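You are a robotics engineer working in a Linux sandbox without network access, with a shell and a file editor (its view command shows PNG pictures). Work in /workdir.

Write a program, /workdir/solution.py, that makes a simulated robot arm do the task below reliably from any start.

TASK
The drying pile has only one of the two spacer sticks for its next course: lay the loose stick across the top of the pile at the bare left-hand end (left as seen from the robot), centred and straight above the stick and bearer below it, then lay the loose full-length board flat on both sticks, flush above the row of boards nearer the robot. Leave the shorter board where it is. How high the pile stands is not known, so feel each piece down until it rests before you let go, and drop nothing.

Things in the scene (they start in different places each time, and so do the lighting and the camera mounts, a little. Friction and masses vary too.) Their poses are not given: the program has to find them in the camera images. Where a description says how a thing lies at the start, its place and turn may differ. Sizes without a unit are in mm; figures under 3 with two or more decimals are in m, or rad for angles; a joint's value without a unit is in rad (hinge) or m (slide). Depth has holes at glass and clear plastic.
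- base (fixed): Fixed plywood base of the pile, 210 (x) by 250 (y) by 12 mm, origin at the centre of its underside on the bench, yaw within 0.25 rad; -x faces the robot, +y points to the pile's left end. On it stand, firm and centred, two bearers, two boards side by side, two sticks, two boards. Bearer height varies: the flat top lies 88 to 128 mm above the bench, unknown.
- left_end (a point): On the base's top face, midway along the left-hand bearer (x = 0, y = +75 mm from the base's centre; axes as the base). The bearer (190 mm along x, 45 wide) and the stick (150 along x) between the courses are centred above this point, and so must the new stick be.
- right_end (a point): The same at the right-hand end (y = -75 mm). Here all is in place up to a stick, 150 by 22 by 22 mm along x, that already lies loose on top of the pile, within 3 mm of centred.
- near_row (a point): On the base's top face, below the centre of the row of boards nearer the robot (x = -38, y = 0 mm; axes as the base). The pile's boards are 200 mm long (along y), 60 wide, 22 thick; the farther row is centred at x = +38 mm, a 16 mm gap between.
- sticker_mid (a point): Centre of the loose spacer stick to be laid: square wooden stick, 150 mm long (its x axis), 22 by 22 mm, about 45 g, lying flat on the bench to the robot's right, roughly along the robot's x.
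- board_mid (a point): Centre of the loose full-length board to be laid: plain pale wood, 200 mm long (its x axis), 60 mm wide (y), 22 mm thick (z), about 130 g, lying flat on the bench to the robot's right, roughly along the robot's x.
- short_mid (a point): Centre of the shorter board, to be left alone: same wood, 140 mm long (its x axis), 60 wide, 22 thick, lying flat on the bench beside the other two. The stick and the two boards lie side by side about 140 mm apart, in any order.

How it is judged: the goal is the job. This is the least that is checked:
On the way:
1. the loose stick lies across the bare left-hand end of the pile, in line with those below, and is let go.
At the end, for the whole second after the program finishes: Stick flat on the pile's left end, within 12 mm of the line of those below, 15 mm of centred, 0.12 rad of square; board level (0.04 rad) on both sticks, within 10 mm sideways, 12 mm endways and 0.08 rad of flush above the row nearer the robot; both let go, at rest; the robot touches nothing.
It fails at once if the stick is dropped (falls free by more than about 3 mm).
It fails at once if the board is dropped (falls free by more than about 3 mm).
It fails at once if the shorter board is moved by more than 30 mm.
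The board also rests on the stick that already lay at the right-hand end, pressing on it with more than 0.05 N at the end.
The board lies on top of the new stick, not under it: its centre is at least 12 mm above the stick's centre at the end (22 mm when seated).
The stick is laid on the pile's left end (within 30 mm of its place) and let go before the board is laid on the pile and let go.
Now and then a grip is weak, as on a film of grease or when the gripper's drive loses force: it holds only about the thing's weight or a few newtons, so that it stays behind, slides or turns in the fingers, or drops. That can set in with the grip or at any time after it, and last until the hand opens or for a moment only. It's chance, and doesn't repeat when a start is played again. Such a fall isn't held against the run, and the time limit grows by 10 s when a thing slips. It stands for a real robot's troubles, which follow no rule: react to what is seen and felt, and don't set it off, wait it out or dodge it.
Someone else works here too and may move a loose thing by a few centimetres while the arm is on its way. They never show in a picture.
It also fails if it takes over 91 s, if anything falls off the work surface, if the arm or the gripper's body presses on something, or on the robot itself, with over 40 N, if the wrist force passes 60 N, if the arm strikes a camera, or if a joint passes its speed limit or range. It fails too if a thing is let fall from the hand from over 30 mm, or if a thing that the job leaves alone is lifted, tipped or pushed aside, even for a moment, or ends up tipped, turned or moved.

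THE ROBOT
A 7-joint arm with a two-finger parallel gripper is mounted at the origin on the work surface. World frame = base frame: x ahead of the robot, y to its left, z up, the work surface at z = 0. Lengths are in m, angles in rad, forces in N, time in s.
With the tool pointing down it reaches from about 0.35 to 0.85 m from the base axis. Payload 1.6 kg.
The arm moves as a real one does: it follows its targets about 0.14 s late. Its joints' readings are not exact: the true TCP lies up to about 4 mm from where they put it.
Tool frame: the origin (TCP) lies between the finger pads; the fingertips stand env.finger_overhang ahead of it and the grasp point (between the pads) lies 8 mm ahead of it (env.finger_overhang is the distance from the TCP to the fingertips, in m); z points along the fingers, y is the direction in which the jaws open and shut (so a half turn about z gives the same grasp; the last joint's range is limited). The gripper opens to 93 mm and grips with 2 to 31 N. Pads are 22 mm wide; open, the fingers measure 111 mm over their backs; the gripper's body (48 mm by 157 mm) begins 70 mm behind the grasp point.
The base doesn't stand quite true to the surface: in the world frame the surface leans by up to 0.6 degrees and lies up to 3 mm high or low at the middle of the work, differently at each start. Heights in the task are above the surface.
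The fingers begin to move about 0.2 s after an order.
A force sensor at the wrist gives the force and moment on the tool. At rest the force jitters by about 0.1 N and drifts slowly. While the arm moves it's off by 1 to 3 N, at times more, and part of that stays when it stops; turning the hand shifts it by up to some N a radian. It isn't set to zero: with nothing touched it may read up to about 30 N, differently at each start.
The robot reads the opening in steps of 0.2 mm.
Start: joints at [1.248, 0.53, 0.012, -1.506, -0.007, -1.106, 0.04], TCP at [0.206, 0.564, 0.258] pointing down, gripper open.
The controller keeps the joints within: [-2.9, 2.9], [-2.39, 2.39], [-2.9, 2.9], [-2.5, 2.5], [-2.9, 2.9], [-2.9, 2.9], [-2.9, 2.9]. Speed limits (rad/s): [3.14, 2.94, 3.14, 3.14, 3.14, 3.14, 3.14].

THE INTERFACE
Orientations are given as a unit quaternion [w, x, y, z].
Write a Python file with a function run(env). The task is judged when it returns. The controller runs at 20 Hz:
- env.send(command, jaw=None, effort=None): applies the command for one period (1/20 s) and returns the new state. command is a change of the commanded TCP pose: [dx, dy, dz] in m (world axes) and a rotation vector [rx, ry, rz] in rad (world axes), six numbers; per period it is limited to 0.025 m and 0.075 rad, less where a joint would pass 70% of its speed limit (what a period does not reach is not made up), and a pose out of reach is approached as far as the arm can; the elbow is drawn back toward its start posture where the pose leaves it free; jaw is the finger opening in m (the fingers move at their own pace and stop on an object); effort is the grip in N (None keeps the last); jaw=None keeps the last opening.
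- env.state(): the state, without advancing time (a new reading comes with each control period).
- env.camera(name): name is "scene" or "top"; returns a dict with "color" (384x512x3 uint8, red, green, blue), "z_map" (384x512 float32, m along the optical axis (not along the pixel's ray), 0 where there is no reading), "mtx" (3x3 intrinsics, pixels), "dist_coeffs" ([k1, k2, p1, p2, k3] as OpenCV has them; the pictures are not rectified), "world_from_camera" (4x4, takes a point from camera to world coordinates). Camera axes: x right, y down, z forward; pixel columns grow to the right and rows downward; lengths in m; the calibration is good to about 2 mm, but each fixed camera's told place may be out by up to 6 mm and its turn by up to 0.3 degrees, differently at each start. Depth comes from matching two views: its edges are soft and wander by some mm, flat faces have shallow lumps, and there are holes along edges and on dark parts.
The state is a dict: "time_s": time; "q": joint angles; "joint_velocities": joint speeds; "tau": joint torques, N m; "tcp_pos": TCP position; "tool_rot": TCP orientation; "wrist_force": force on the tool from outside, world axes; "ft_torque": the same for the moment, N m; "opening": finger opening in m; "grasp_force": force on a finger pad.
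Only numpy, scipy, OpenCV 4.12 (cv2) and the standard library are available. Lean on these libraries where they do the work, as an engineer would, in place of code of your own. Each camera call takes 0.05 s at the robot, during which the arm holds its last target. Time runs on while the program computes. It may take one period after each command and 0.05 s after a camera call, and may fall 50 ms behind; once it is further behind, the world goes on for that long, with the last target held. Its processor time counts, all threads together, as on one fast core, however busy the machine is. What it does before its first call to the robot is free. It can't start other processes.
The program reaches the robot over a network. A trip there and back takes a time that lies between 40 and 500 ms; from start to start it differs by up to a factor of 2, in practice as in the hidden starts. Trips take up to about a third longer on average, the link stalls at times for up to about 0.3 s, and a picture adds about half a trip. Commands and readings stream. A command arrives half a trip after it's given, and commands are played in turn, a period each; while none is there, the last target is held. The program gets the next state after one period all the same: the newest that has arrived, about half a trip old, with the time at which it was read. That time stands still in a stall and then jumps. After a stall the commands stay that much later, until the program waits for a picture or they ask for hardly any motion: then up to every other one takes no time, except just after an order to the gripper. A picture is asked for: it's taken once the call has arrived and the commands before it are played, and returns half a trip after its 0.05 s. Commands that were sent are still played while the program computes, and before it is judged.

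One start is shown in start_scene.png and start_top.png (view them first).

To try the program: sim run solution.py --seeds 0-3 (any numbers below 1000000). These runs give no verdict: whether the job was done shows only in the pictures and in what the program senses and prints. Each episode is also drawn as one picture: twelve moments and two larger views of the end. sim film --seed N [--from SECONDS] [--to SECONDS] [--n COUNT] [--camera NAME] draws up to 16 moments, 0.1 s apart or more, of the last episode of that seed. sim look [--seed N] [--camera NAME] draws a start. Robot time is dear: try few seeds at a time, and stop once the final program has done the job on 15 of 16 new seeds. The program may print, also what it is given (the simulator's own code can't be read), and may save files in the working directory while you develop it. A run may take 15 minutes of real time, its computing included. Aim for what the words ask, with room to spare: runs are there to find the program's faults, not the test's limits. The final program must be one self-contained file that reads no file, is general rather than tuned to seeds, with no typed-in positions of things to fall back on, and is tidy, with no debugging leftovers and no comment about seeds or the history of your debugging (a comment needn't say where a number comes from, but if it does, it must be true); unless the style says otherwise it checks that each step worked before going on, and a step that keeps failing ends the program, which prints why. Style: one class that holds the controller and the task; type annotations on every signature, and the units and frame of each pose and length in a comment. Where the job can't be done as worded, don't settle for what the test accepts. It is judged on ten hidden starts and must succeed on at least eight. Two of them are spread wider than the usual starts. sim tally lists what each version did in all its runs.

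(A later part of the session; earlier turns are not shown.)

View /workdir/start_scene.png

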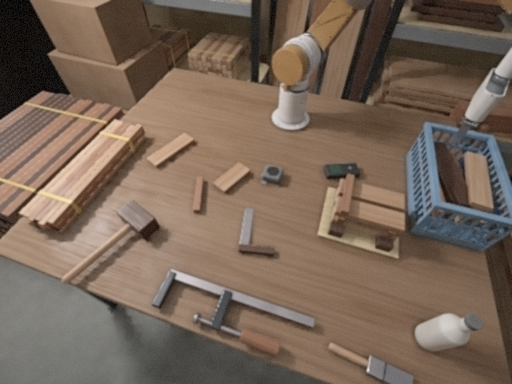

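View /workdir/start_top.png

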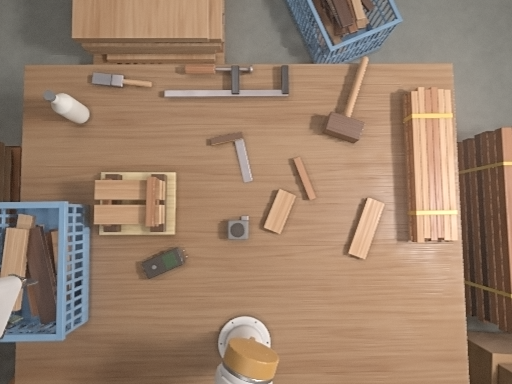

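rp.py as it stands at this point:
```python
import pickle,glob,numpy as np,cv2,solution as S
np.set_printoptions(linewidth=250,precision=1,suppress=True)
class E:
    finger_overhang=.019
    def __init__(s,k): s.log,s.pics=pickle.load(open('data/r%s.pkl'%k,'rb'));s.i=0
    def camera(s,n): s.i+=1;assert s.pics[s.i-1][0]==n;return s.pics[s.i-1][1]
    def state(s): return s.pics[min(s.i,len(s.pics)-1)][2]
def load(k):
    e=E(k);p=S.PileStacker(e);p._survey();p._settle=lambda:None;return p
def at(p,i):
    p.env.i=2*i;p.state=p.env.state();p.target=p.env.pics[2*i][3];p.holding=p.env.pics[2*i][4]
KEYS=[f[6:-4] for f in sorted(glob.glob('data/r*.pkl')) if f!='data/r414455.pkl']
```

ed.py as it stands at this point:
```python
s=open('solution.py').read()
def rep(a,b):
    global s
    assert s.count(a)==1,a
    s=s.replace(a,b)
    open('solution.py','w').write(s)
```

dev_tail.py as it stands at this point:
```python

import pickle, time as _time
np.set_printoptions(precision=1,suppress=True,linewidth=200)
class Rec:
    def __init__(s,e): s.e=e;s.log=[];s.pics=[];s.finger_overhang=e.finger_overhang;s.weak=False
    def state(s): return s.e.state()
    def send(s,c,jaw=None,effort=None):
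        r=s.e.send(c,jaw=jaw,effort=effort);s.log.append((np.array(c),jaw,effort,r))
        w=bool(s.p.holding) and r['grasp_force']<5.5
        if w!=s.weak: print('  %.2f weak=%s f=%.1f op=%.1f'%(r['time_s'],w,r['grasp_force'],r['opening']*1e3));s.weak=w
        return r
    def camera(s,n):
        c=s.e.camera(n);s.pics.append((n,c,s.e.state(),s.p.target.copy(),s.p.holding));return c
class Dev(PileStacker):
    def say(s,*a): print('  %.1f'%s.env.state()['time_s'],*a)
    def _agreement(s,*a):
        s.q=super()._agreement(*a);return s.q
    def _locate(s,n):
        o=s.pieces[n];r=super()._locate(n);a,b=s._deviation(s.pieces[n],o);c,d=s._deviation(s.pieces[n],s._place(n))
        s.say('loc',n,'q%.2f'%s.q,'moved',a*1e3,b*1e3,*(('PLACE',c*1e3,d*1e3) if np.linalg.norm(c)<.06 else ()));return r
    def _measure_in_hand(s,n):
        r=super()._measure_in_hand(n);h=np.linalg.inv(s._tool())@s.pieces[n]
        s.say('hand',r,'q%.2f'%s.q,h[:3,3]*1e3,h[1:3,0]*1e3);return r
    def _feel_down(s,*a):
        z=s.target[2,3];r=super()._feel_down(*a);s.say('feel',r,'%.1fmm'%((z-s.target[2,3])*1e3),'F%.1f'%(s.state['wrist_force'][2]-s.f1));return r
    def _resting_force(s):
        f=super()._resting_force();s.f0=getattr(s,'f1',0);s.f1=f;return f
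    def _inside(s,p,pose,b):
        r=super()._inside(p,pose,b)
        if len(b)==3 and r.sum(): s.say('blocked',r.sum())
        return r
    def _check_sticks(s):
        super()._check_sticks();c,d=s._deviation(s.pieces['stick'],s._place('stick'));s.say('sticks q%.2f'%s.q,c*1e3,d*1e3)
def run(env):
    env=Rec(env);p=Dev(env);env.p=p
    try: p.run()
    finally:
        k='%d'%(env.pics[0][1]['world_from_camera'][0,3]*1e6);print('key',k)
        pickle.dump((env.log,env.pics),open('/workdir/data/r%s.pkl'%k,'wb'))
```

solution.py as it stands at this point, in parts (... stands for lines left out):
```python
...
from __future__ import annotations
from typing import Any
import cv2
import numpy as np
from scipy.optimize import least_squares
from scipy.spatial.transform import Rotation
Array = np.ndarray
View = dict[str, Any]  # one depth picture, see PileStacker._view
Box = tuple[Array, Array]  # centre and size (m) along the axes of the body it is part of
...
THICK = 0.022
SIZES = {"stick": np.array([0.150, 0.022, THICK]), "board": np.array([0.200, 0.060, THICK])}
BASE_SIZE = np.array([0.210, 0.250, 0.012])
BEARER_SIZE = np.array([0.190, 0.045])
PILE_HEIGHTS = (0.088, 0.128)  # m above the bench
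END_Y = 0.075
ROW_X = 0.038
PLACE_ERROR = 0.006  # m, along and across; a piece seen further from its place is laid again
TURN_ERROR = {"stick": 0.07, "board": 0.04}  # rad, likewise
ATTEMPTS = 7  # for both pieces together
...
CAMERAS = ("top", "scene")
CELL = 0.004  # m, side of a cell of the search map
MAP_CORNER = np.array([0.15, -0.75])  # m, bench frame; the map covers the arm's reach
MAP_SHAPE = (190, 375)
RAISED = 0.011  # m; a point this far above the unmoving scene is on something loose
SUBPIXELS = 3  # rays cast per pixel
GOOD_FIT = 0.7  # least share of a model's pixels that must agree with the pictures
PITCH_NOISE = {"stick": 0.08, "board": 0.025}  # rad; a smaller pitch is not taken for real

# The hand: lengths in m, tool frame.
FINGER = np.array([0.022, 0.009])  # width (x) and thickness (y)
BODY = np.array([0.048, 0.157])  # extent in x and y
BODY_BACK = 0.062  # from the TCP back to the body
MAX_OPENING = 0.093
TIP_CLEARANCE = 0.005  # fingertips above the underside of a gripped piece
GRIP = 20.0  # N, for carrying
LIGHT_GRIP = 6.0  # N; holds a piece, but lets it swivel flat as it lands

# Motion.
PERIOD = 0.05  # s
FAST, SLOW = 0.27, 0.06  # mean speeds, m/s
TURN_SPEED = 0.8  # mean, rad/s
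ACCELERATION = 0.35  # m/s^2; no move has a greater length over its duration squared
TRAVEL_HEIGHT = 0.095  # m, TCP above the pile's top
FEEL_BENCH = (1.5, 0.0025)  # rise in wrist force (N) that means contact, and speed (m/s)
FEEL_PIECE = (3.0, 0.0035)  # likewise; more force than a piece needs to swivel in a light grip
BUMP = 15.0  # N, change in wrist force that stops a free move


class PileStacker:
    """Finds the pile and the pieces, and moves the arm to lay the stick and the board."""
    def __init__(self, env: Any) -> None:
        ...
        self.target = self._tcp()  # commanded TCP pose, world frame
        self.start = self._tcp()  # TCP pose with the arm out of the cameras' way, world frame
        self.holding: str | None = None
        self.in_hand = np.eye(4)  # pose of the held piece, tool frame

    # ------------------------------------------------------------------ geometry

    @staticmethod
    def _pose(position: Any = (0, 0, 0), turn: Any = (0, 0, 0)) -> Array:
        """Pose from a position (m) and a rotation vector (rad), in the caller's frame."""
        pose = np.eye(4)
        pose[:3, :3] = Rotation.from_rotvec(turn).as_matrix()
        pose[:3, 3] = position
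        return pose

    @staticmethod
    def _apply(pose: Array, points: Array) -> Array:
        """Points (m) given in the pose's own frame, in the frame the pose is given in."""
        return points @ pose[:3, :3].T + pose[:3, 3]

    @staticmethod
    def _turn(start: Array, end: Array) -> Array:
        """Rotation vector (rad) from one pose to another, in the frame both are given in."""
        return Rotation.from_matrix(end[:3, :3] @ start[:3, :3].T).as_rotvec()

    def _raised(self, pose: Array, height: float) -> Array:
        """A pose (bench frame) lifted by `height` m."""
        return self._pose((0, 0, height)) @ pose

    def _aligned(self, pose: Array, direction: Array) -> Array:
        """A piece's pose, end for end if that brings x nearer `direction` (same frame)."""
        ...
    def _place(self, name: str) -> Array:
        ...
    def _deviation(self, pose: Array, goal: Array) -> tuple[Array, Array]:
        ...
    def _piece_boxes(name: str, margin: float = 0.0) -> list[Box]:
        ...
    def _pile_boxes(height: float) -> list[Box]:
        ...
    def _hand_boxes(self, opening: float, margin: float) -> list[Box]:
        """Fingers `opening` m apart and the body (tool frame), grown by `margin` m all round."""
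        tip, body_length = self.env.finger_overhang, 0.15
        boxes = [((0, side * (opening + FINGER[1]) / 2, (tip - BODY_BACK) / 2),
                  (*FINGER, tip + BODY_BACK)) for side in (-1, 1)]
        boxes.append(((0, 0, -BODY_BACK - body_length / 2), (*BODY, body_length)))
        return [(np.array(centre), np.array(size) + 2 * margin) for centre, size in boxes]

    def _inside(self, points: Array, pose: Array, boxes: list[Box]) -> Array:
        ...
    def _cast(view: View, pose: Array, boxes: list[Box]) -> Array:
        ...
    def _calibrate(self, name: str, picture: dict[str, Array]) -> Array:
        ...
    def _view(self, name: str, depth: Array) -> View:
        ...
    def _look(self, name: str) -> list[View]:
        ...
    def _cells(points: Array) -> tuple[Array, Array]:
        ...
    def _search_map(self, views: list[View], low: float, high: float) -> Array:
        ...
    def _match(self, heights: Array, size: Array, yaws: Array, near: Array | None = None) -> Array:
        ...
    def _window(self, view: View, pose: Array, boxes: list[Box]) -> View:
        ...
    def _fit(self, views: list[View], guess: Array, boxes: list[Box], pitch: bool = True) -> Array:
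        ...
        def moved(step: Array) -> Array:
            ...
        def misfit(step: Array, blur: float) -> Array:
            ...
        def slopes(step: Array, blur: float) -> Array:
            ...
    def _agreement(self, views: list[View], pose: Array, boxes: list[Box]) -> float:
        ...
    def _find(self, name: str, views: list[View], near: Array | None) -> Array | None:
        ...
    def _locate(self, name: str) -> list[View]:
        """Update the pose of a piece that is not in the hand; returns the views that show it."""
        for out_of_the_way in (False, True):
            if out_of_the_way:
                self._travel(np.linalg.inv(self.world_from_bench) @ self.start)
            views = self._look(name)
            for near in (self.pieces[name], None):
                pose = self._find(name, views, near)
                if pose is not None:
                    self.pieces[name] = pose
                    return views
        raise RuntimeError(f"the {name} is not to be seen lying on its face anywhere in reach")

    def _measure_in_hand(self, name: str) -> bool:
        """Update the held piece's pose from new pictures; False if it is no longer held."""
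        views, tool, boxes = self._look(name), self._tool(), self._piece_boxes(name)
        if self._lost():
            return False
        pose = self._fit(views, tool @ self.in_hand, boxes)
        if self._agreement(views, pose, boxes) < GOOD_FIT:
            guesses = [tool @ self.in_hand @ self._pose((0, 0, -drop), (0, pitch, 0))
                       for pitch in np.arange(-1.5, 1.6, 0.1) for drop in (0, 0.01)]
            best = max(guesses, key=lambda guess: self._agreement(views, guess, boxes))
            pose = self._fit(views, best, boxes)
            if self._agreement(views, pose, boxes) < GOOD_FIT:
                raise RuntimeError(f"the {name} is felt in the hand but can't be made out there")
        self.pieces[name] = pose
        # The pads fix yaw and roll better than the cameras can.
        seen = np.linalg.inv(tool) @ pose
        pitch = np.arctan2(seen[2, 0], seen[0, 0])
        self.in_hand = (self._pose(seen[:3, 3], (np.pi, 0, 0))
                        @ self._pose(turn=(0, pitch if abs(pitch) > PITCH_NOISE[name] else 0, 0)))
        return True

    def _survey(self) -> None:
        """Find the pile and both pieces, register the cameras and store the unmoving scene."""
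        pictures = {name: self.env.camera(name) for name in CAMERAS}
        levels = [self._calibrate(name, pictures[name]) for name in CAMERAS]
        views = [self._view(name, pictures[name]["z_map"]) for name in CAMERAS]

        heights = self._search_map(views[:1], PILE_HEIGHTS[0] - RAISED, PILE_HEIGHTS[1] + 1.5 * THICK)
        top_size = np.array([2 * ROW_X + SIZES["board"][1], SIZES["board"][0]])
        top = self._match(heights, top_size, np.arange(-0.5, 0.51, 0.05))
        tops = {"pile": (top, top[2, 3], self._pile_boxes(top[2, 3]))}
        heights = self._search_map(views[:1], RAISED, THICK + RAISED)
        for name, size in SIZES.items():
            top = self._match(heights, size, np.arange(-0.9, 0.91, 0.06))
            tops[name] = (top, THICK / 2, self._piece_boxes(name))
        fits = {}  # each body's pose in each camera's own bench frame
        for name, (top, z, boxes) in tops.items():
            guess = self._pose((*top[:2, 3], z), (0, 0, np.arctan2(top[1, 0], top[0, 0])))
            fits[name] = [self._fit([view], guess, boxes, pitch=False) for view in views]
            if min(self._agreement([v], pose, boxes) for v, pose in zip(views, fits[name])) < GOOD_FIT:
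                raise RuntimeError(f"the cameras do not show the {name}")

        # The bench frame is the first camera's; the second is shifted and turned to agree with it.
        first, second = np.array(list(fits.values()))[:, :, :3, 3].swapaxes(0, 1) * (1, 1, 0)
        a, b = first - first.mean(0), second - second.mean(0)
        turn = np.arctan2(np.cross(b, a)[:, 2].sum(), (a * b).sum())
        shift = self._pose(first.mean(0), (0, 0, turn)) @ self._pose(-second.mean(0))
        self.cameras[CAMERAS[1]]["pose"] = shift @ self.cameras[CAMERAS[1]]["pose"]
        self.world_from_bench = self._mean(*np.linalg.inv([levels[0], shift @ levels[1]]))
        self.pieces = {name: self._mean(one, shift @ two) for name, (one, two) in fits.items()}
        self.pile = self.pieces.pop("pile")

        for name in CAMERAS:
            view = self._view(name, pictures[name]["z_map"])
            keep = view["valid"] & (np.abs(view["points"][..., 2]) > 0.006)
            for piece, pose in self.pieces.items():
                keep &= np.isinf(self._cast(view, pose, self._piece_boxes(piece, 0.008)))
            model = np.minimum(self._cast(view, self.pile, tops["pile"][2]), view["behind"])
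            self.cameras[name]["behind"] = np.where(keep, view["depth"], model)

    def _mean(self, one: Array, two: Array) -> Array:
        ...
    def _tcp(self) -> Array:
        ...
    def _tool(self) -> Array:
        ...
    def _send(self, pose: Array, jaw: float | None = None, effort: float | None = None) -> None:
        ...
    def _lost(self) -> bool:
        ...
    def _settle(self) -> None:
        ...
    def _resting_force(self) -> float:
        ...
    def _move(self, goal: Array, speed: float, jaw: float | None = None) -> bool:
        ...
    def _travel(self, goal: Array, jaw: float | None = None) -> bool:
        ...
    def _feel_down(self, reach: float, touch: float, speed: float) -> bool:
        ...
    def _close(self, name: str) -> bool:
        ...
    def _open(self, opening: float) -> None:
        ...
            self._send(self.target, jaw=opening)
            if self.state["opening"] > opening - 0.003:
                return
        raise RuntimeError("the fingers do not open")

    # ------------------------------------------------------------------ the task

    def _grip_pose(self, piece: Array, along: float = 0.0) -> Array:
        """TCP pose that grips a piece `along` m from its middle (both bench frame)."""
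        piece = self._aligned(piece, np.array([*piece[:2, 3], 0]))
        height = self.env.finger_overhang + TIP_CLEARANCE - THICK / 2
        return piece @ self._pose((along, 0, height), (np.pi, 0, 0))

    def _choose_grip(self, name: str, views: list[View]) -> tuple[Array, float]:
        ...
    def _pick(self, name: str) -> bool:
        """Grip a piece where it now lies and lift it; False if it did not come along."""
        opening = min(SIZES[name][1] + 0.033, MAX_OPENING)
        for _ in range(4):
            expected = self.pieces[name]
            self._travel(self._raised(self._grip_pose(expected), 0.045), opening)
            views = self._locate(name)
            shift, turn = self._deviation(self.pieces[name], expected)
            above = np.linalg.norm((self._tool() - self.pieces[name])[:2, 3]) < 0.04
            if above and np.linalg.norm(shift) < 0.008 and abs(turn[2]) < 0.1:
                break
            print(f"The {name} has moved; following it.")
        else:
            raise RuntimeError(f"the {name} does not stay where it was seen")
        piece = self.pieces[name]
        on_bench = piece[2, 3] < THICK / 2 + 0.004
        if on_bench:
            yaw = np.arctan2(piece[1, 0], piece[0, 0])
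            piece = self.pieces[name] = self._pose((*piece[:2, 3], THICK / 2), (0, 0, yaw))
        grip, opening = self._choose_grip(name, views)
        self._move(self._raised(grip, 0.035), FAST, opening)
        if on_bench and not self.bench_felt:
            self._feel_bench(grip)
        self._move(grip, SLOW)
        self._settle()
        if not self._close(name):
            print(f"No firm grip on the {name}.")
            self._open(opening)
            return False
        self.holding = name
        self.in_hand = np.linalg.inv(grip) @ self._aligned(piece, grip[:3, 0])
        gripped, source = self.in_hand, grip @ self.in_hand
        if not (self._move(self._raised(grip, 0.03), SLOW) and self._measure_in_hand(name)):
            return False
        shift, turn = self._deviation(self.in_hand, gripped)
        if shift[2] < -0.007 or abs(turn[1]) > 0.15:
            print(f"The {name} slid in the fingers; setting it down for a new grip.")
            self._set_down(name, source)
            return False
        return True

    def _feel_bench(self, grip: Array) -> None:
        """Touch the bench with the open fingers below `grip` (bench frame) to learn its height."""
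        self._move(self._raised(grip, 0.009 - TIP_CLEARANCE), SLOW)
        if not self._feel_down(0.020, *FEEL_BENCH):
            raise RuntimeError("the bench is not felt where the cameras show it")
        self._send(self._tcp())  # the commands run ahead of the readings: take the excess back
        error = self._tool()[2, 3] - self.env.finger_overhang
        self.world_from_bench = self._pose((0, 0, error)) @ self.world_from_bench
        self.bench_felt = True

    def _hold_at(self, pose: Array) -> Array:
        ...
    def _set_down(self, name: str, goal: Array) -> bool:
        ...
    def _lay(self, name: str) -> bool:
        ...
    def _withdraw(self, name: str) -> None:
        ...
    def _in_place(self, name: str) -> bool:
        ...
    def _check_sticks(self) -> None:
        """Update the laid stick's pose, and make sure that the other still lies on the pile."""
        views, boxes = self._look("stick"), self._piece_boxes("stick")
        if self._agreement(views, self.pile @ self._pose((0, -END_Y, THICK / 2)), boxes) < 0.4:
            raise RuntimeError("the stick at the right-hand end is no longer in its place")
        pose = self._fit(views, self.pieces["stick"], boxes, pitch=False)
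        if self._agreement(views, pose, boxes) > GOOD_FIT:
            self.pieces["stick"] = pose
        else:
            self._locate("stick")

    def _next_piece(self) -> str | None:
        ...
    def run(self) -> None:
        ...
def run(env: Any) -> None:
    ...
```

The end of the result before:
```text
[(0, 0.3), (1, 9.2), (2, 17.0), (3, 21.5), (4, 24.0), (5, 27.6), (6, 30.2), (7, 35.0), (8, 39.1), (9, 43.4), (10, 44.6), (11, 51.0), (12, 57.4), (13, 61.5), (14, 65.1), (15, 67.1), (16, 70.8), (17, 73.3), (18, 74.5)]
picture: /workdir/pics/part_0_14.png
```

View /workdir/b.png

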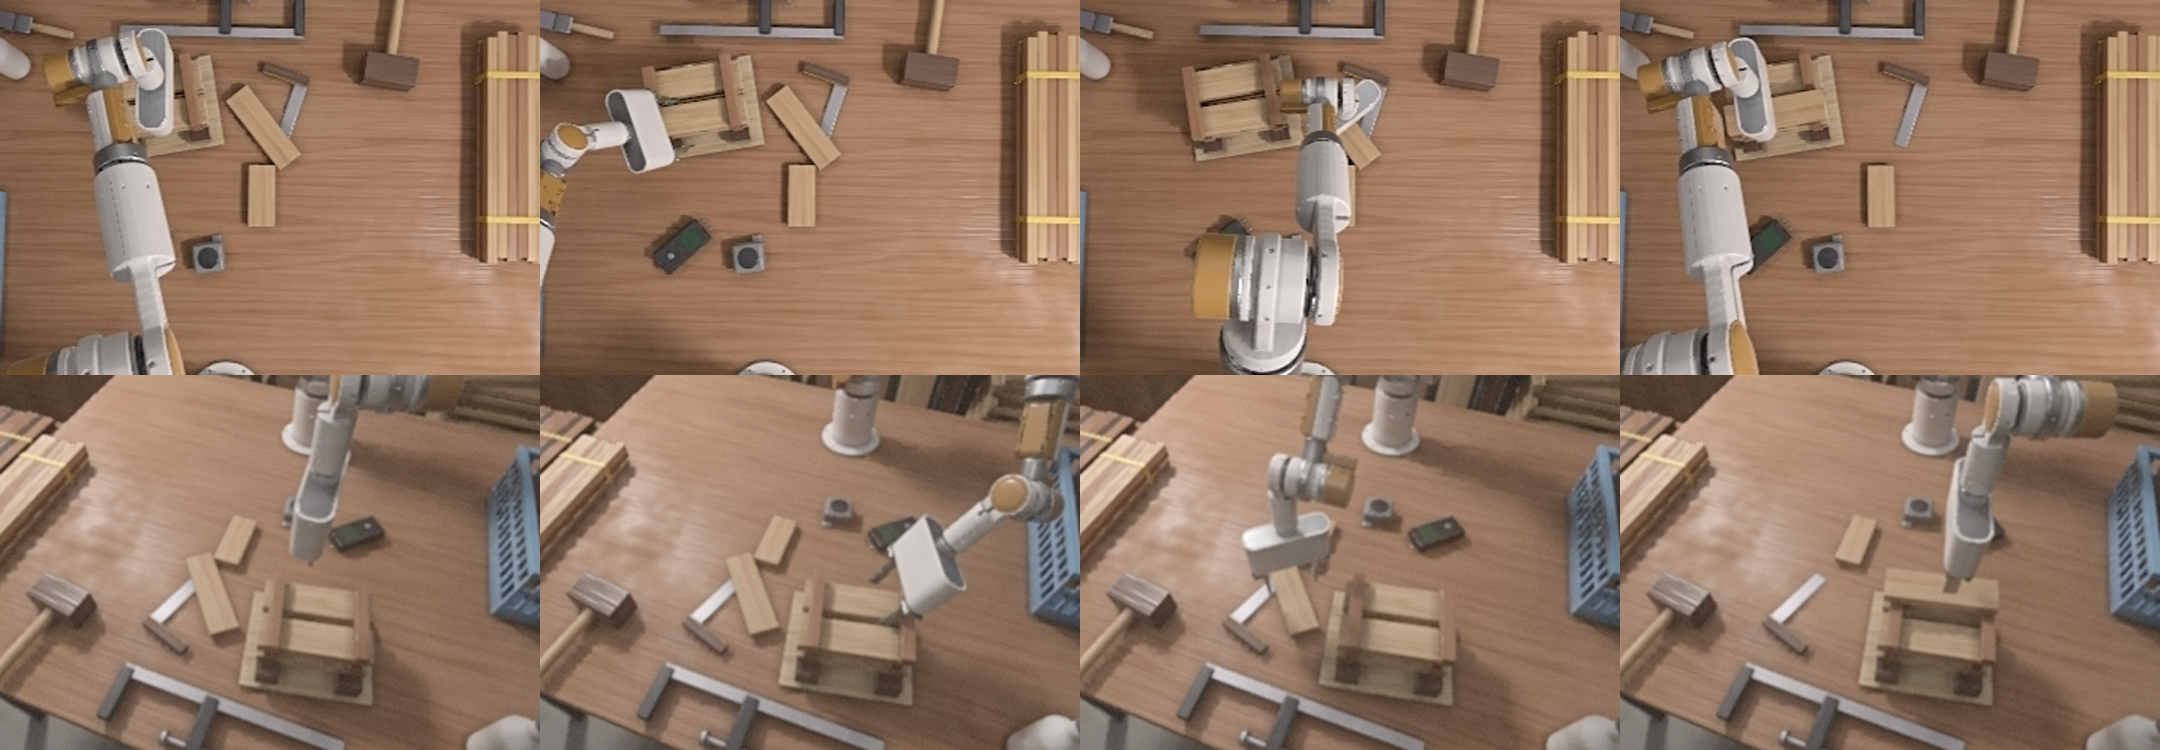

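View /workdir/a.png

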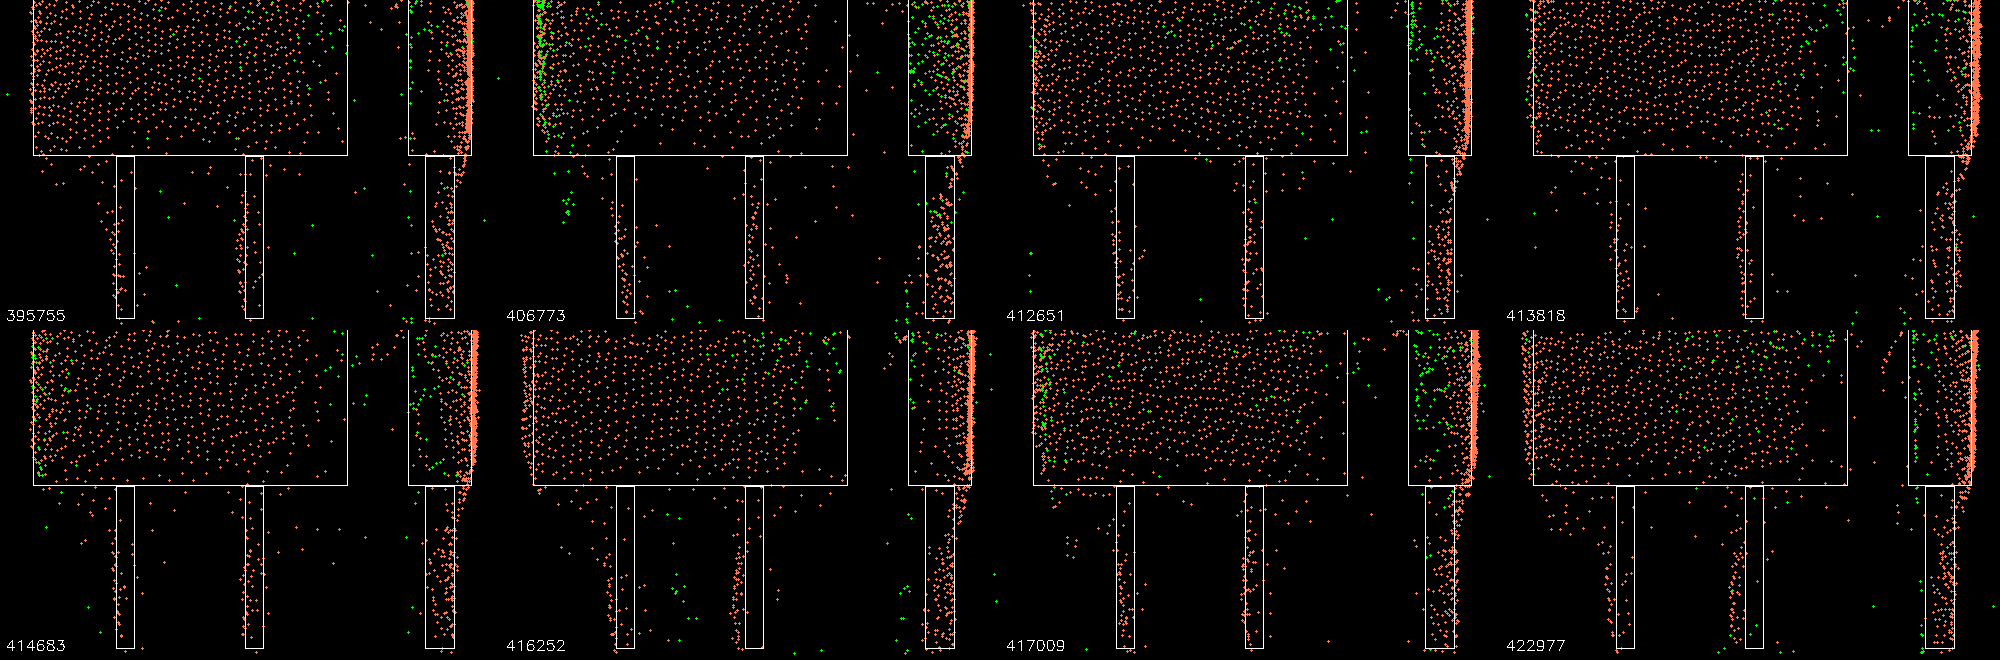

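```bash
cd /workdir; cat > hand2.py <<'E'
from rp import *
R=[]
for k in KEYS:
    p=load(k);P=p.env.pics
    i=next(i for i in range(len(P)//2) if P[2*i][4]=='stick')
    if k=='445814': truth=np.nan
    else:
        p.in_hand=p._pose((0,0,.013),(np.pi,0,0));at(p,i);v=p._look('stick');q=p._fit(v,p._tool()@p.in_hand,p._piece_boxes('stick'));truth=(np.linalg.inv(p._tool())@q)[1,3]*1e3;tz=(np.linalg.inv(p._tool())@q)[2,3]*1e3-13
    at(p,i-1);v=p._look('stick');T=p._tool();op=p.state['opening']
    for w in v: w['valid']=w['depth']>0
    f=p._hand_boxes(op,0)[:2]
    st=[(np.array([0,0,-.062-.035]),np.array([2*24*np.cos(a),109+2*24*np.sin(a),70])*1e-3) for a in (.2,.6,.97,1.37)]
    out=[]
    for b in (f,f+st):
        q=p._fit(v[1:],T,b,pitch=False);out+=list((np.linalg.inv(T)@q)[:3,3]*1e3)+[p._agreement(v[1:],q,b)*100]
    print(k,'%.1f %.1f'%(truth,tz),np.array(out));R.append([out[1]-truth,out[5]-truth,out[2]-tz,out[6]-tz,truth])
print(np.nanmean(R,0),np.nanstd(R,0))
E
OMP_NUM_THREADS=1 python3 hand2.py
```

```text
395755 -2.2 1.8 [ 35.1 -31.9 -94.6  11.4   1.6  -3.4 -21.   92.1]
406773 1.1 0.6 [  1.3  -1.2  -1.6  59.    2.3  -2.7 -22.5  86.8]
412651 -2.2 7.9 [  47.8  -43.6 -104.     0.     1.2   -2.9  -17.6   91.5]
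413818 -4.6 0.9 [ 53.8 -32.8 -98.8   0.    7.3  -4.  -21.1  92.2]
414683 -3.2 2.9 [  56.9  -56.8 -105.2    0.     5.2   -4.2  -20.2   88.8]
416252 -5.5 3.1 [ 40.1 -41.6 -93.4   3.4   2.8  -7.6 -15.2  88.7]
417009 0.2 -0.3 [ 39.5 -24.4 -86.   12.6   5.8  -1.3 -21.8  91.3]
422977 -1.1 6.4 [ 45.5 -52.7 -99.8   0.    4.4  -7.6 -20.1  90.2]
430137 -5.4 5.8 [ 16.8 -49.8 -71.1  25.2   1.9 -11.5 -17.5  83.2]
440625 0.9 2.7 [  73.9  -20.7 -111.9    0.     7.3   -0.   -18.6   92.3]
445814 nan 2.7 [  53.   -56.  -108.1    0.     6.3   -6.   -21.    90.7]
449555 -4.0 6.0 [ 54.4 -16.4 -93.3   0.5   5.6  -4.1 -20.2  91.9]
450148 1.3 2.3 [ 45.8 -52.  -93.3   0.    4.9   0.3 -22.1  90.9]
[-33.3  -2.  -92.6 -23.2  -2.1] [15.8  2.2 28.   2.1  2.4]
```

```bash
cd /workdir; cat > hand2.py <<'E'
from rp import *
R=[]
for k in KEYS:
  p=load(k);P=p.env.pics
  for n in ('stick','board'):
    i=next((i for i in range(len(P)//2) if P[2*i][4]==n),None)
    if k=='445814' or i is None: continue
    p.in_hand=p._pose((0,0,.013),(np.pi,0,0));at(p,i);v=p._look(n);q=p._fit(v,p._tool()@p.in_hand,p._piece_boxes(n));truth=(np.linalg.inv(p._tool())@q)[1,3]*1e3
    at(p,i-1);v=p._look(n);T=p._tool();op=p.state['opening']
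    f=p._hand_boxes(op,0)[:2];w=v[1]
    w['valid']=(w['depth']>0)&np.isinf(p._cast(w,T,p._hand_boxes(op,.012)[2:]))
    w['behind']=np.minimum(w['behind'],p._cast(w,p._find(n,p.env.__setattr__('i',2*i-2) or p._look(n),p.pieces[n]) if k!='430137' else p.pieces[n],p._piece_boxes(n)))
    q=p._fit([w],T,f,pitch=False);a=(np.linalg.inv(T)@q)[:3,3]*1e3;ag=p._agreement([w],q,f)
    w['valid']=(w['depth']>0)
    st=[(np.array([0,0,-.062-.045]),np.array([2*24*np.cos(a),109+2*24*np.sin(a),90])*1e-3) for a in (.2,.6,.97,1.37)]
    q=p._fit([w],T,f+st,pitch=False);b=(np.linalg.inv(T)@q)[:3,3]*1e3
    print(k,n,'%.1f'%truth,a,ag.round(2),b);R.append([a[1]-truth,b[1]-truth,truth])
    p.pieces['stick']=p._place('stick')
print(np.nanmean(R,0),np.nanstd(R,0))
E
OMP_NUM_THREADS=1 python3 hand2.py
```

```text
395755 stick -2.2 [-2.  -2.7 -2.2] 0.45 [-0.2 -1.8 -1.7]
395755 board -0.9 [-1.   0.8  1.6] 0.55 [-0.1 -2.2 -2.5]
406773 stick 1.1 [ 1.1  1.1 -4.7] 0.78 [ 0.5  0.7 -5.1]
406773 board 0.7 [-2.4 -0.7 -3.6] 0.62 [-0.1 -1.7 -2.3]
412651 stick -2.2 [-2.7 -0.9  1.1] 0.62 [-1.1 -0.8  0.8]
412651 board 0.2 [-4.7  3.8  5.3] 0.6 [-1.  -0.4 -0.4]
413818 stick -4.6 [ 1.  -1.   1.4] 0.75 [ 4.5 -2.4 -1.1]
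413818 board -5.4 [ 1.6 -4.1 -2.6] 0.32 [ 3.8 -4.5 -1.4]
414683 stick -3.2 [-1.1  1.2  2.5] 0.73 [ 2.6 -1.8 -0.9]
414683 board -0.9 [-0.5 -0.5  6.1] 0.85 [ 3.4 -0.4 -1.4]
416252 stick -5.5 [-0.6 -4.4  1.3] 0.45 [ 0.6 -5.1  2.3]
416252 board -2.2 [ 0.3 -0.8  3.4] 0.85 [ 1.5 -2.1  2. ]
417009 stick 0.2 [-0.   2.8  2.7] 0.71 [ 3.6 -0.1 -2.6]
417009 board 0.5 [-0.1 -0.6  2.4] 0.55 [ 3.3 -1.9 -1.1]
422977 stick -1.1 [ 1.1 -5.   1. ] 0.57 [ 2.6 -5.7 -0.8]
422977 board -5.0 [ 0.7 -0.   2.8] 0.73 [ 4.4 -2.5  0.1]
430137 stick -5.4 [-0.7 -5.9 -4.7] 0.15 [ 0.1 -6.  -1.7]
430137 board -8.5 [-0.6 -3.7  3.7] 0.78 [ 2.5 -4.9 -0. ]
440625 stick 0.9 [ 9.5 -1.5 -9.2] 0.45 [4.4 0.4 0.1]
440625 board 0.9 [2.4 2.8 4.6] 0.89 [ 4.4 -0.7 -1.8]
449555 stick -4.0 [ 3.4 -4.1 -2.2] 0.65 [ 3.3 -3.9 -1.1]
449555 board -3.0 [ 1.2 -2.8  2.6] 0.75 [ 3.1 -3.4  0.2]
450148 stick 1.3 [ 3.7  4.  -3.2] 0.89 [ 3.2  3.1 -2.7]
450148 board -2.0 [-0.6 -0.8  1.4] 0.25 [ 1.9 -3.  -1.4]
[ 1.1 -0.  -2.1] [2.2 1.7 2.6]
```

```bash
cd /workdir; python3 - <<'E'
from ed import *
import ed
def span(a,b,new):
    i=ed.s.index(a);j=ed.s.index(b,i);rep(ed.s[i:j],new)
rep('''BODY = np.array([0.048, 0.157])  # extent in x and y
''','''BODY = np.array([0.048, 0.157, 0.090])  # extents; the ends in y are round
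''')
rep('''MAX_OPENING = 0.093
''','''SIDE_CLEARANCE = 0.0165  # from each open finger to the piece, where there is room
TIGHT = 0.008  # with less clearance than this the fingers are felt in
''')
rep('''PITCH_NOISE =''','''LEAST_PIXELS = {"pile": 500, "stick": 45, "board": 180, "hand": 200}  # and their least number
PITCH_NOISE =''')
span('''        tip, body_length =''','''        return [(np.array(centre), np.array(size) + 2''','''        tip = self.env.finger_overhang
        boxes = [((0, side * (opening + FINGER[1]) / 2, (tip - BODY_BACK) / 2),
                  (*FINGER, tip + BODY_BACK)) for side in (-1, 1)]
        boxes += [((0, 0, -BODY_BACK - BODY[2] / 2),
                   (BODY[0] * np.cos(angle), BODY[1] - BODY[0] * (1 - np.sin(angle)), BODY[2]))
                  for angle in np.linspace(0.2, 1.37, 4)]
''')
span('    def _agreement','    def _locate','''    def _votes(self, views: list[View], pose: Array, boxes: list[Box]) -> tuple[int, int]:
        """Pixels for and against a body at `pose` (bench frame) in front of the background."""
        agree = shown = 0
        for view in views:
            window = self._window(view, pose, boxes)
            depth = self._cast(window, pose, boxes).max(0)
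            in_front = depth < window["behind"] - RAISED
            inner = cv2.erode(in_front.astype(np.uint8), np.ones((2, 2))) > 0
            beyond = (window["depth"] - depth)[inner & window["valid"]]
            agree += int(np.sum(np.abs(beyond) < 0.008))
            shown += int(np.sum(beyond > -0.03))
        return agree, shown - agree

    def _shows(self, views: list[View], name: str, pose: Array, boxes: list[Box]) -> bool:
        """Whether the views bear out that the named body is at `pose` (bench frame)."""
        agree, against = self._votes(views, pose, boxes)
        return agree >= max(LEAST_PIXELS[name], GOOD_FIT * (agree + against))

    def _find(self, name: str, views: list[View], near: Array | None) -> Array | None:
        """Pose (bench frame) of a piece around the pose `near` (bench frame), or anywhere."""
        heights = self._search_map(views, RAISED, self.pile[2, 3] + 3 * THICK)
        if near is None:
            top = self._match(heights, SIZES[name], np.arange(-np.pi / 2, np.pi / 2, 0.07))
        else:
            top = self._match(heights, SIZES[name], self._yaw(near) + np.arange(-0.56, 0.57, 0.07),
                              near[:3, 3])
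        boxes = self._piece_boxes(name)
        pose = self._fit(views, top @ self._pose((0, 0, -THICK / 2)), boxes)
        return pose if self._shows(views, name, pose, boxes) else None

''')
rep('''    def _raised(self''','''    @staticmethod
    def _yaw(pose: Array) -> float:
        """Heading (rad) of a pose's x axis about z of the frame it is given in."""
        return float(np.arctan2(pose[1, 0], pose[0, 0]))

    def _raised(self''')
rep("np.arctan2(top[1, 0], top[0, 0])","self._yaw(top)")
rep('''if min(self._agreement([v], pose, boxes) for v, pose in zip(views, fits[name])) < GOOD_FIT:''',
'''if not all(self._shows([view], name, pose, boxes) for view, pose in zip(views, fits[name])):''')
span('''        pose = self._fit(views, tool @ self.in_hand, boxes)''','''        self.pieces[name] = pose
        # The pads''','''        expected = tool @ self.in_hand
        pose = self._fit(views, expected, boxes)
        if not self._shows(views, name, pose, boxes):
            if self._votes(views, expected, boxes)[1] < LEAST_PIXELS[name] / 2:
                self.pieces[name] = expected  # hidden by the hand, and nothing speaks against it
                return True
            guesses = [expected @ self._pose((0, 0, -drop), (0, pitch, 0))
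                       for pitch in np.arange(-1.5, 1.6, 0.1) for drop in (0, 0.01)]
            best = max(guesses, key=lambda guess: np.subtract(*self._votes(views, guess, boxes)))
            pose = self._fit(views, best, boxes)
            if not self._shows(views, name, pose, boxes):
                elsewhere = self._find(name, views, None)
                if elsewhere is not None and np.linalg.norm((elsewhere - expected)[:3, 3]) > THICK:
                    return False
                raise RuntimeError(f"the {name} is felt in the hand but can't be made out there")
''')
rep('''    def _survey(self)''','''    def _measure_hand(self, name: str, views: list[View]) -> None:
        """Shift world_from_bench sideways so that the hand, above a piece, is where it is seen."""
        view, tool = views[CAMERAS.index("scene")], self._tool()
        piece = self._cast(view, self.pieces[name], self._piece_boxes(name))
        unmasked = [{**view, "valid": view["depth"] > 0, "behind": np.minimum(view["behind"], piece)}]
        boxes = self._hand_boxes(self.state["opening"], 0.0)
        seen = self._fit(unmasked, tool, boxes, pitch=False)
        error = (tool - seen)[:3, 3]  # m, bench frame
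        if np.linalg.norm(error) < 0.015 and self._shows(unmasked, "hand", seen, boxes):
            self.world_from_bench = self.world_from_bench @ self._pose((*error[:2], 0))

    def _survey(self)''')
span('    def _grip_pose','''        self._move(grip, SLOW)''','''    def _grip_pose(self, piece: Array) -> Array:
        """TCP pose that grips a piece at its middle (both bench frame)."""
        piece = self._aligned(piece, np.array([*piece[:2, 3], 0]))
        height = self.env.finger_overhang + TIP_CLEARANCE - THICK / 2
        return piece @ self._pose((0, 0, height), (np.pi, 0, 0))

    def _choose_grip(self, name: str, views: list[View]) -> tuple[Array, float, float]:
        """TCP pose (bench frame), opening (m) and least finger clearance (m) to grip a piece.

        Each finger goes midway into the gap on its side.  Grips near the middle are preferred.
        """
        middle, (length, width, _) = self._grip_pose(self.pieces[name]), SIZES[name]
        points = np.vstack([view["eye"] + (view["rays"] * np.where(
            view["valid"], view["depth"], view["behind"])[..., None]).reshape(-1, 3) for view in views])
        points = points[np.linalg.norm(points - middle[:3, 3], axis=1) < 0.25]  # m, bench frame
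        points = points[~self._inside(points, self.pieces[name], self._piece_boxes(name, 0.007))]
        x, y, z = self._apply(np.linalg.inv(middle), points).T  # m, tool frame
        in_the_way = (z < self.env.finger_overhang - 0.006) & (z > -BODY_BACK)
        options = []
        for along in np.linspace(-0.4, 0.4, 9) * length:
            lane = in_the_way & (np.abs(x - along) < FINGER[0] / 2 + 0.006)
            # The third nearest point on each side bounds the gap, so that stray readings don't.
            gaps = [np.sort(np.r_[side * y[lane & (side * y > 0)], np.ones(3)])[2] - width / 2
                    for side in (1, -1)]
            clear = np.minimum((np.array(gaps) - FINGER[1]) / 2, SIDE_CLEARANCE)
            grip = middle @ self._pose((along, (clear[0] - clear[1]) / 2, 0))
            body = self._hand_boxes(0.0, 0.005)[2:]
            if clear.min() > 0.001 and self._inside(points, grip, body).sum() < 5:
                merit = min(clear.min(), TIGHT + 0.002) - 0.06 * abs(along)
                options.append((merit, grip, width + clear.sum(), clear.min()))
        if not options:
            raise RuntimeError(f"there is no room for the hand beside the {name}")
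        return max(options, key=lambda option: option[0])[1:]

    def _approach(self, name: str) -> list[View]:
        """Bring the open hand above a piece, following it if it was moved; returns the last views."""
        for _ in range(4):
            expected = self.pieces[name]
            hover = self._raised(self._grip_pose(expected), 0.045)
            self._travel(hover, SIZES[name][1] + 2 * SIDE_CLEARANCE)
            views = self._locate(name)
            shift, turn = self._deviation(self.pieces[name], expected)
            if np.linalg.norm(shift) < 0.008 and abs(turn[2]) < 0.1:
                self._measure_hand(name, views)
                return views
            print(f"The {name} has moved; following it.")
        raise RuntimeError(f"the {name} does not stay where it was seen")

    def _pick(self, name: str) -> bool:
        """Grip a piece where it now lies and lift it; False if it did not come along."""
        views = self._approach(name)
        piece = self.pieces[name]
        on_bench = piece[2, 3] < THICK / 2 + 0.004
        if on_bench:
            piece = self._pose((*piece[:2, 3], THICK / 2), (0, 0, self._yaw(piece)))
            self.pieces[name] = piece
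        grip, opening, clearance = self._choose_grip(name, views)
        self._travel(self._raised(grip, 0.035), opening)
        if clearance < TIGHT:
            self._move(self._raised(grip, THICK - TIP_CLEARANCE + 0.007), SLOW)
            if self._feel_down(0.013, *FEEL_FINGERS):
                print(f"The fingers do not get in beside the {name}.")
                return False
        if on_bench and not self.bench_felt:
            self._feel_bench(grip)
''')
rep('''        gripped, source =''','''        self.in_hand[1, 3] = 0.0  # the jaws centre it
        gripped, source =''')
ed.s=ed.s.replace("FEEL_BENCH","FEEL_FINGERS")
span('''        if self._agreement(views, self.pile @''','''            self.pieces["stick"] = pose''','''        # The other stick is part of the background, which is pushed back to let it stand out.
        deeper = [{**view, "behind": view["behind"] + THICK} for view in views]
        agree, against = self._votes(deeper, self.pile @ self._pose((0, -END_Y, THICK / 2)), boxes)
        if against > agree + LEAST_PIXELS["stick"]:
            raise RuntimeError("the stick at the right-hand end is no longer in its place")
        pose = self._fit(views, self.pieces["stick"], boxes, pitch=False)
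        if self._shows(views, "stick", pose, boxes):
''')
d=open('dev_tail.py').read()
a=d.index('    def _agreement');b=d.index('    def _locate')
d=d[:a]+'''    def _votes(s,*a):
        s.q=super()._votes(*a);return s.q
    def _measure_hand(s,*a):
        o=s.world_from_bench;super()._measure_hand(*a);s.say('handcal',s.q,(np.linalg.inv(o)@s.world_from_bench)[:2,3]*1e3)
    def _choose_grip(s,n,v):
        r=super()._choose_grip(n,v);s.say('grip',(np.linalg.inv(s._grip_pose(s.pieces[n]))@r[0])[:2,3]*1e3,np.array(r[1:])*1e3);return r
'''+d[b:]
a=d.index('    def _inside');b=d.index('    def _check_sticks');d=d[:a]+d[b:]
d=d.replace("'q%.2f'%s.q","s.q").replace("'sticks q%.2f'%s.q","'sticks',s.q")
open('dev_tail.py','w').write(d)
E
cat > rep2.py <<'E'
from rp import *
import sys
for k in KEYS:
    p=load(k);P=p.env.pics;out=[];prev=None
    n='stick'
    for i in range(1,len(P)//2):
        at(p,i);h=p.holding;st=p.state
        if h:
            if not prev: p.in_hand=p._pose((.04*(k=='445814'),0,.013),(np.pi,0,0))@p._pose((-.08*(k=='445814'),0,0));
            if p._lost(): out.append('lost');continue
            v=p._look(h);at(p,i);r=p._measure_in_hand(h);out.append('H%s%s'%(h[0],p._votes(v,p.pieces[h],p._piece_boxes(h))));n=h
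        else:
            if p._in_place('stick') and not prev: n='board'
            v=p._look(n);q=p._find(n,v,p.pieces[n]);g=''
            if q is None: q=p._find(n,v,None);g='G'
            if q is None: out.append('NONE')
            else:
                p.pieces[n]=q;out.append('%sL%s%s'%(g,n[0],p._votes(v,q,p._piece_boxes(n))))
                if q[2,3]<.02:
                    r=p._choose_grip(n,v);out.append('g%s'%(np.r_[(np.linalg.inv(p._grip_pose(q))@r[0])[:2,3],r[1:]]*1e3).round().astype(int))
            if p._in_place('board'):
                at(p,i);v=p._look('stick');d=[{**w,'behind':w['behind']+.022} for w in v];b=p._piece_boxes('stick')
                out.append('S%s%s'%(p._votes(v,p.pieces['stick'],b),p._votes(d,p.pile@p._pose((0,-.075,.011)),b)));break
        prev=h
    print(k,*out)
E
OMP_NUM_THREADS=1 python3 rep2.py
```

```text
395755 Ls(178, 3) g[ 0  0 55 16] Hs(152, 9) Hs(338, 19) Hs(305, 9) Hs(257, 6) Ls(444, 3) Lb(481, 0) g[ 0  0 93 16] Hb(423, 10) Hb(1644, 70) Hb(1513, 49) Hb(1435, 42) Lb(1864, 43) S(272, 1)(367, 14)
406773 Ls(213, 5) g[ 0  0 55 16] Hs(186, 16) GLs(481, 8) g[ 0  0 55 16] Ls(252, 7) Hs(197, 18) Hs(264, 37) Hs(244, 22) Hs(223, 15) Ls(357, 37) Lb(551, 1) g[ 0  0 93 16] Hb(490, 18) Hb(1311, 64) Hb(1227, 38) Hb(1147, 51) Lb(1497, 47) S(169, 6)(327, 14)
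412651 Ls(98, 0) g[ 0  0 55 16] Hs(81, 6) Hs(271, 36) Hs(237, 22) Hs(232, 8) Ls(369, 19) Lb(444, 0) g[ 0  0 93 16] Hb(407, 6) Hb(1374, 72) Hb(1260, 46) Hb(1203, 43) Lb(1592, 42) S(165, 4)(300, 36)
413818 Ls(135, 2) g[ 0  0 55 16] Ls(97, 1) g[ 0  0 55 16] Hs(70, 1) Hs(250, 26) Hs(242, 15) Hs(218, 5) Ls(359, 10) Lb(945, 7) g[ 0  0 93 16] Hb(793, 19) Hb(1330, 65) Hb(1258, 35) Hb(1201, 34) Lb(1536, 25) S(191, 2)(283, 28)
414683 Ls(89, 0) g[ 0  0 55 16] Hs(67, 3) Hs(327, 34) Hs(312, 9) Hs(256, 13) Ls(415, 14) Lb(565, 3) g[ 0  0 93 16] Hb(453, 7) Hb(1539, 58) Hb(1376, 35) Hb(1300, 37) Lb(1774, 53) S(211, 14)(316, 35)
416252 Ls(131, 4) g[ 0  0 55 16] Hs(115, 7) Hs(307, 27) Hs(263, 14) Hs(247, 13) Ls(452, 16) Lb(898, 2) g[ 0  0 93 16] Hb(767, 20) lost GLb(2102, 55) Lb(2097, 47) Lb(1584, 34) Hb(1552, 60) Hb(1633, 55) Hb(1483, 51) Hb(1397, 49) Lb(1785, 49) S(219, 12)(350, 28)
417009 Ls(112, 1) g[ 0  0 55 16] Ls(109, 1) g[ 0  0 55 16] Hs(87, 1) Hs(282, 34) Hs(294, 8) Hs(243, 7) Ls(365, 17) Lb(753, 5) g[ 0  0 93 16] Hb(665, 16) Hb(1357, 67) Hb(1258, 64) Hb(1197, 44) Lb(1639, 59) S(190, 5)(324, 4)
422977 Ls(154, 11) g[ 0  0 55 16] Ls(96, 1) g[ 0  0 55 16] Hs(87, 2) Hs(316, 33) Hs(299, 8) Hs(260, 3) Ls(432, 1) Lb(661, 1) g[ 0  2 88 12] Hb(540, 7) Hb(1583, 59) Hb(1450, 44) Hb(1378, 35) Lb(1850, 30) S(267, 2)(333, 41)
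430137 Ls(137, 0) g[ 0  0 55 16] Hs(139, 6) Hs(313, 29) Hs(278, 17) Hs(247, 10) Ls(425, 17) Lb(506, 2) g[ 0  0 93 16] Hb(397, 9) GLb(1799, 13) g[ 0  0 93 16] Lb(1798, 15) g[ 0  0 93 16] Lb(1799, 13) g[ 0  0 93 16] Lb(1012, 8) g[ 0  0 93 16] Hb(892, 9) Hb(1570, 70) Hb(1462, 54) Hb(1418, 56) Lb(1752, 48) S(174, 89)(364, 12)
440625 Ls(111, 0) g[ 0  0 55 16] Ls(171, 3) g[ 0  0 55 16] Hs(118, 10) Hs(285, 27) Hs(261, 8) Hs(239, 4) Ls(352, 6) Lb(490, 1) g[ 0  0 93 16] Hb(419, 1) Hb(1467, 74) Hb(1353, 44) Hb(1312, 38) Lb(1637, 48) S(199, 2)(292, 35)
445814 Ls(103, 0) g[ 0 -5 45  6] Ls(98, 1) g[ 0 -5 44  6] Hs(10, 1)
449555 Ls(126, 2) g[ 0  0 55 16] Hs(82, 14) Hs(279, 41) Hs(259, 19) Hs(245, 12) Ls(453, 9) Lb(562, 0) g[ 0  0 93 16] Hb(501, 5) Hb(1589, 65) Hb(1439, 61) Hb(1380, 36) Lb(1788, 38) S(222, 9)(340, 27)
450148 Ls(185, 3) g[ 0  0 55 16] Hs(147, 22) Hs(322, 45) Hs(299, 17) Hs(257, 15) Ls(389, 11) Lb(1082, 8) g[ 0  0 93 16] Hb(952, 25) Hb(1436, 79) Hb(1338, 43) Hb(1282, 42) Lb(1738, 46) S(228, 4)(337, 20)
```

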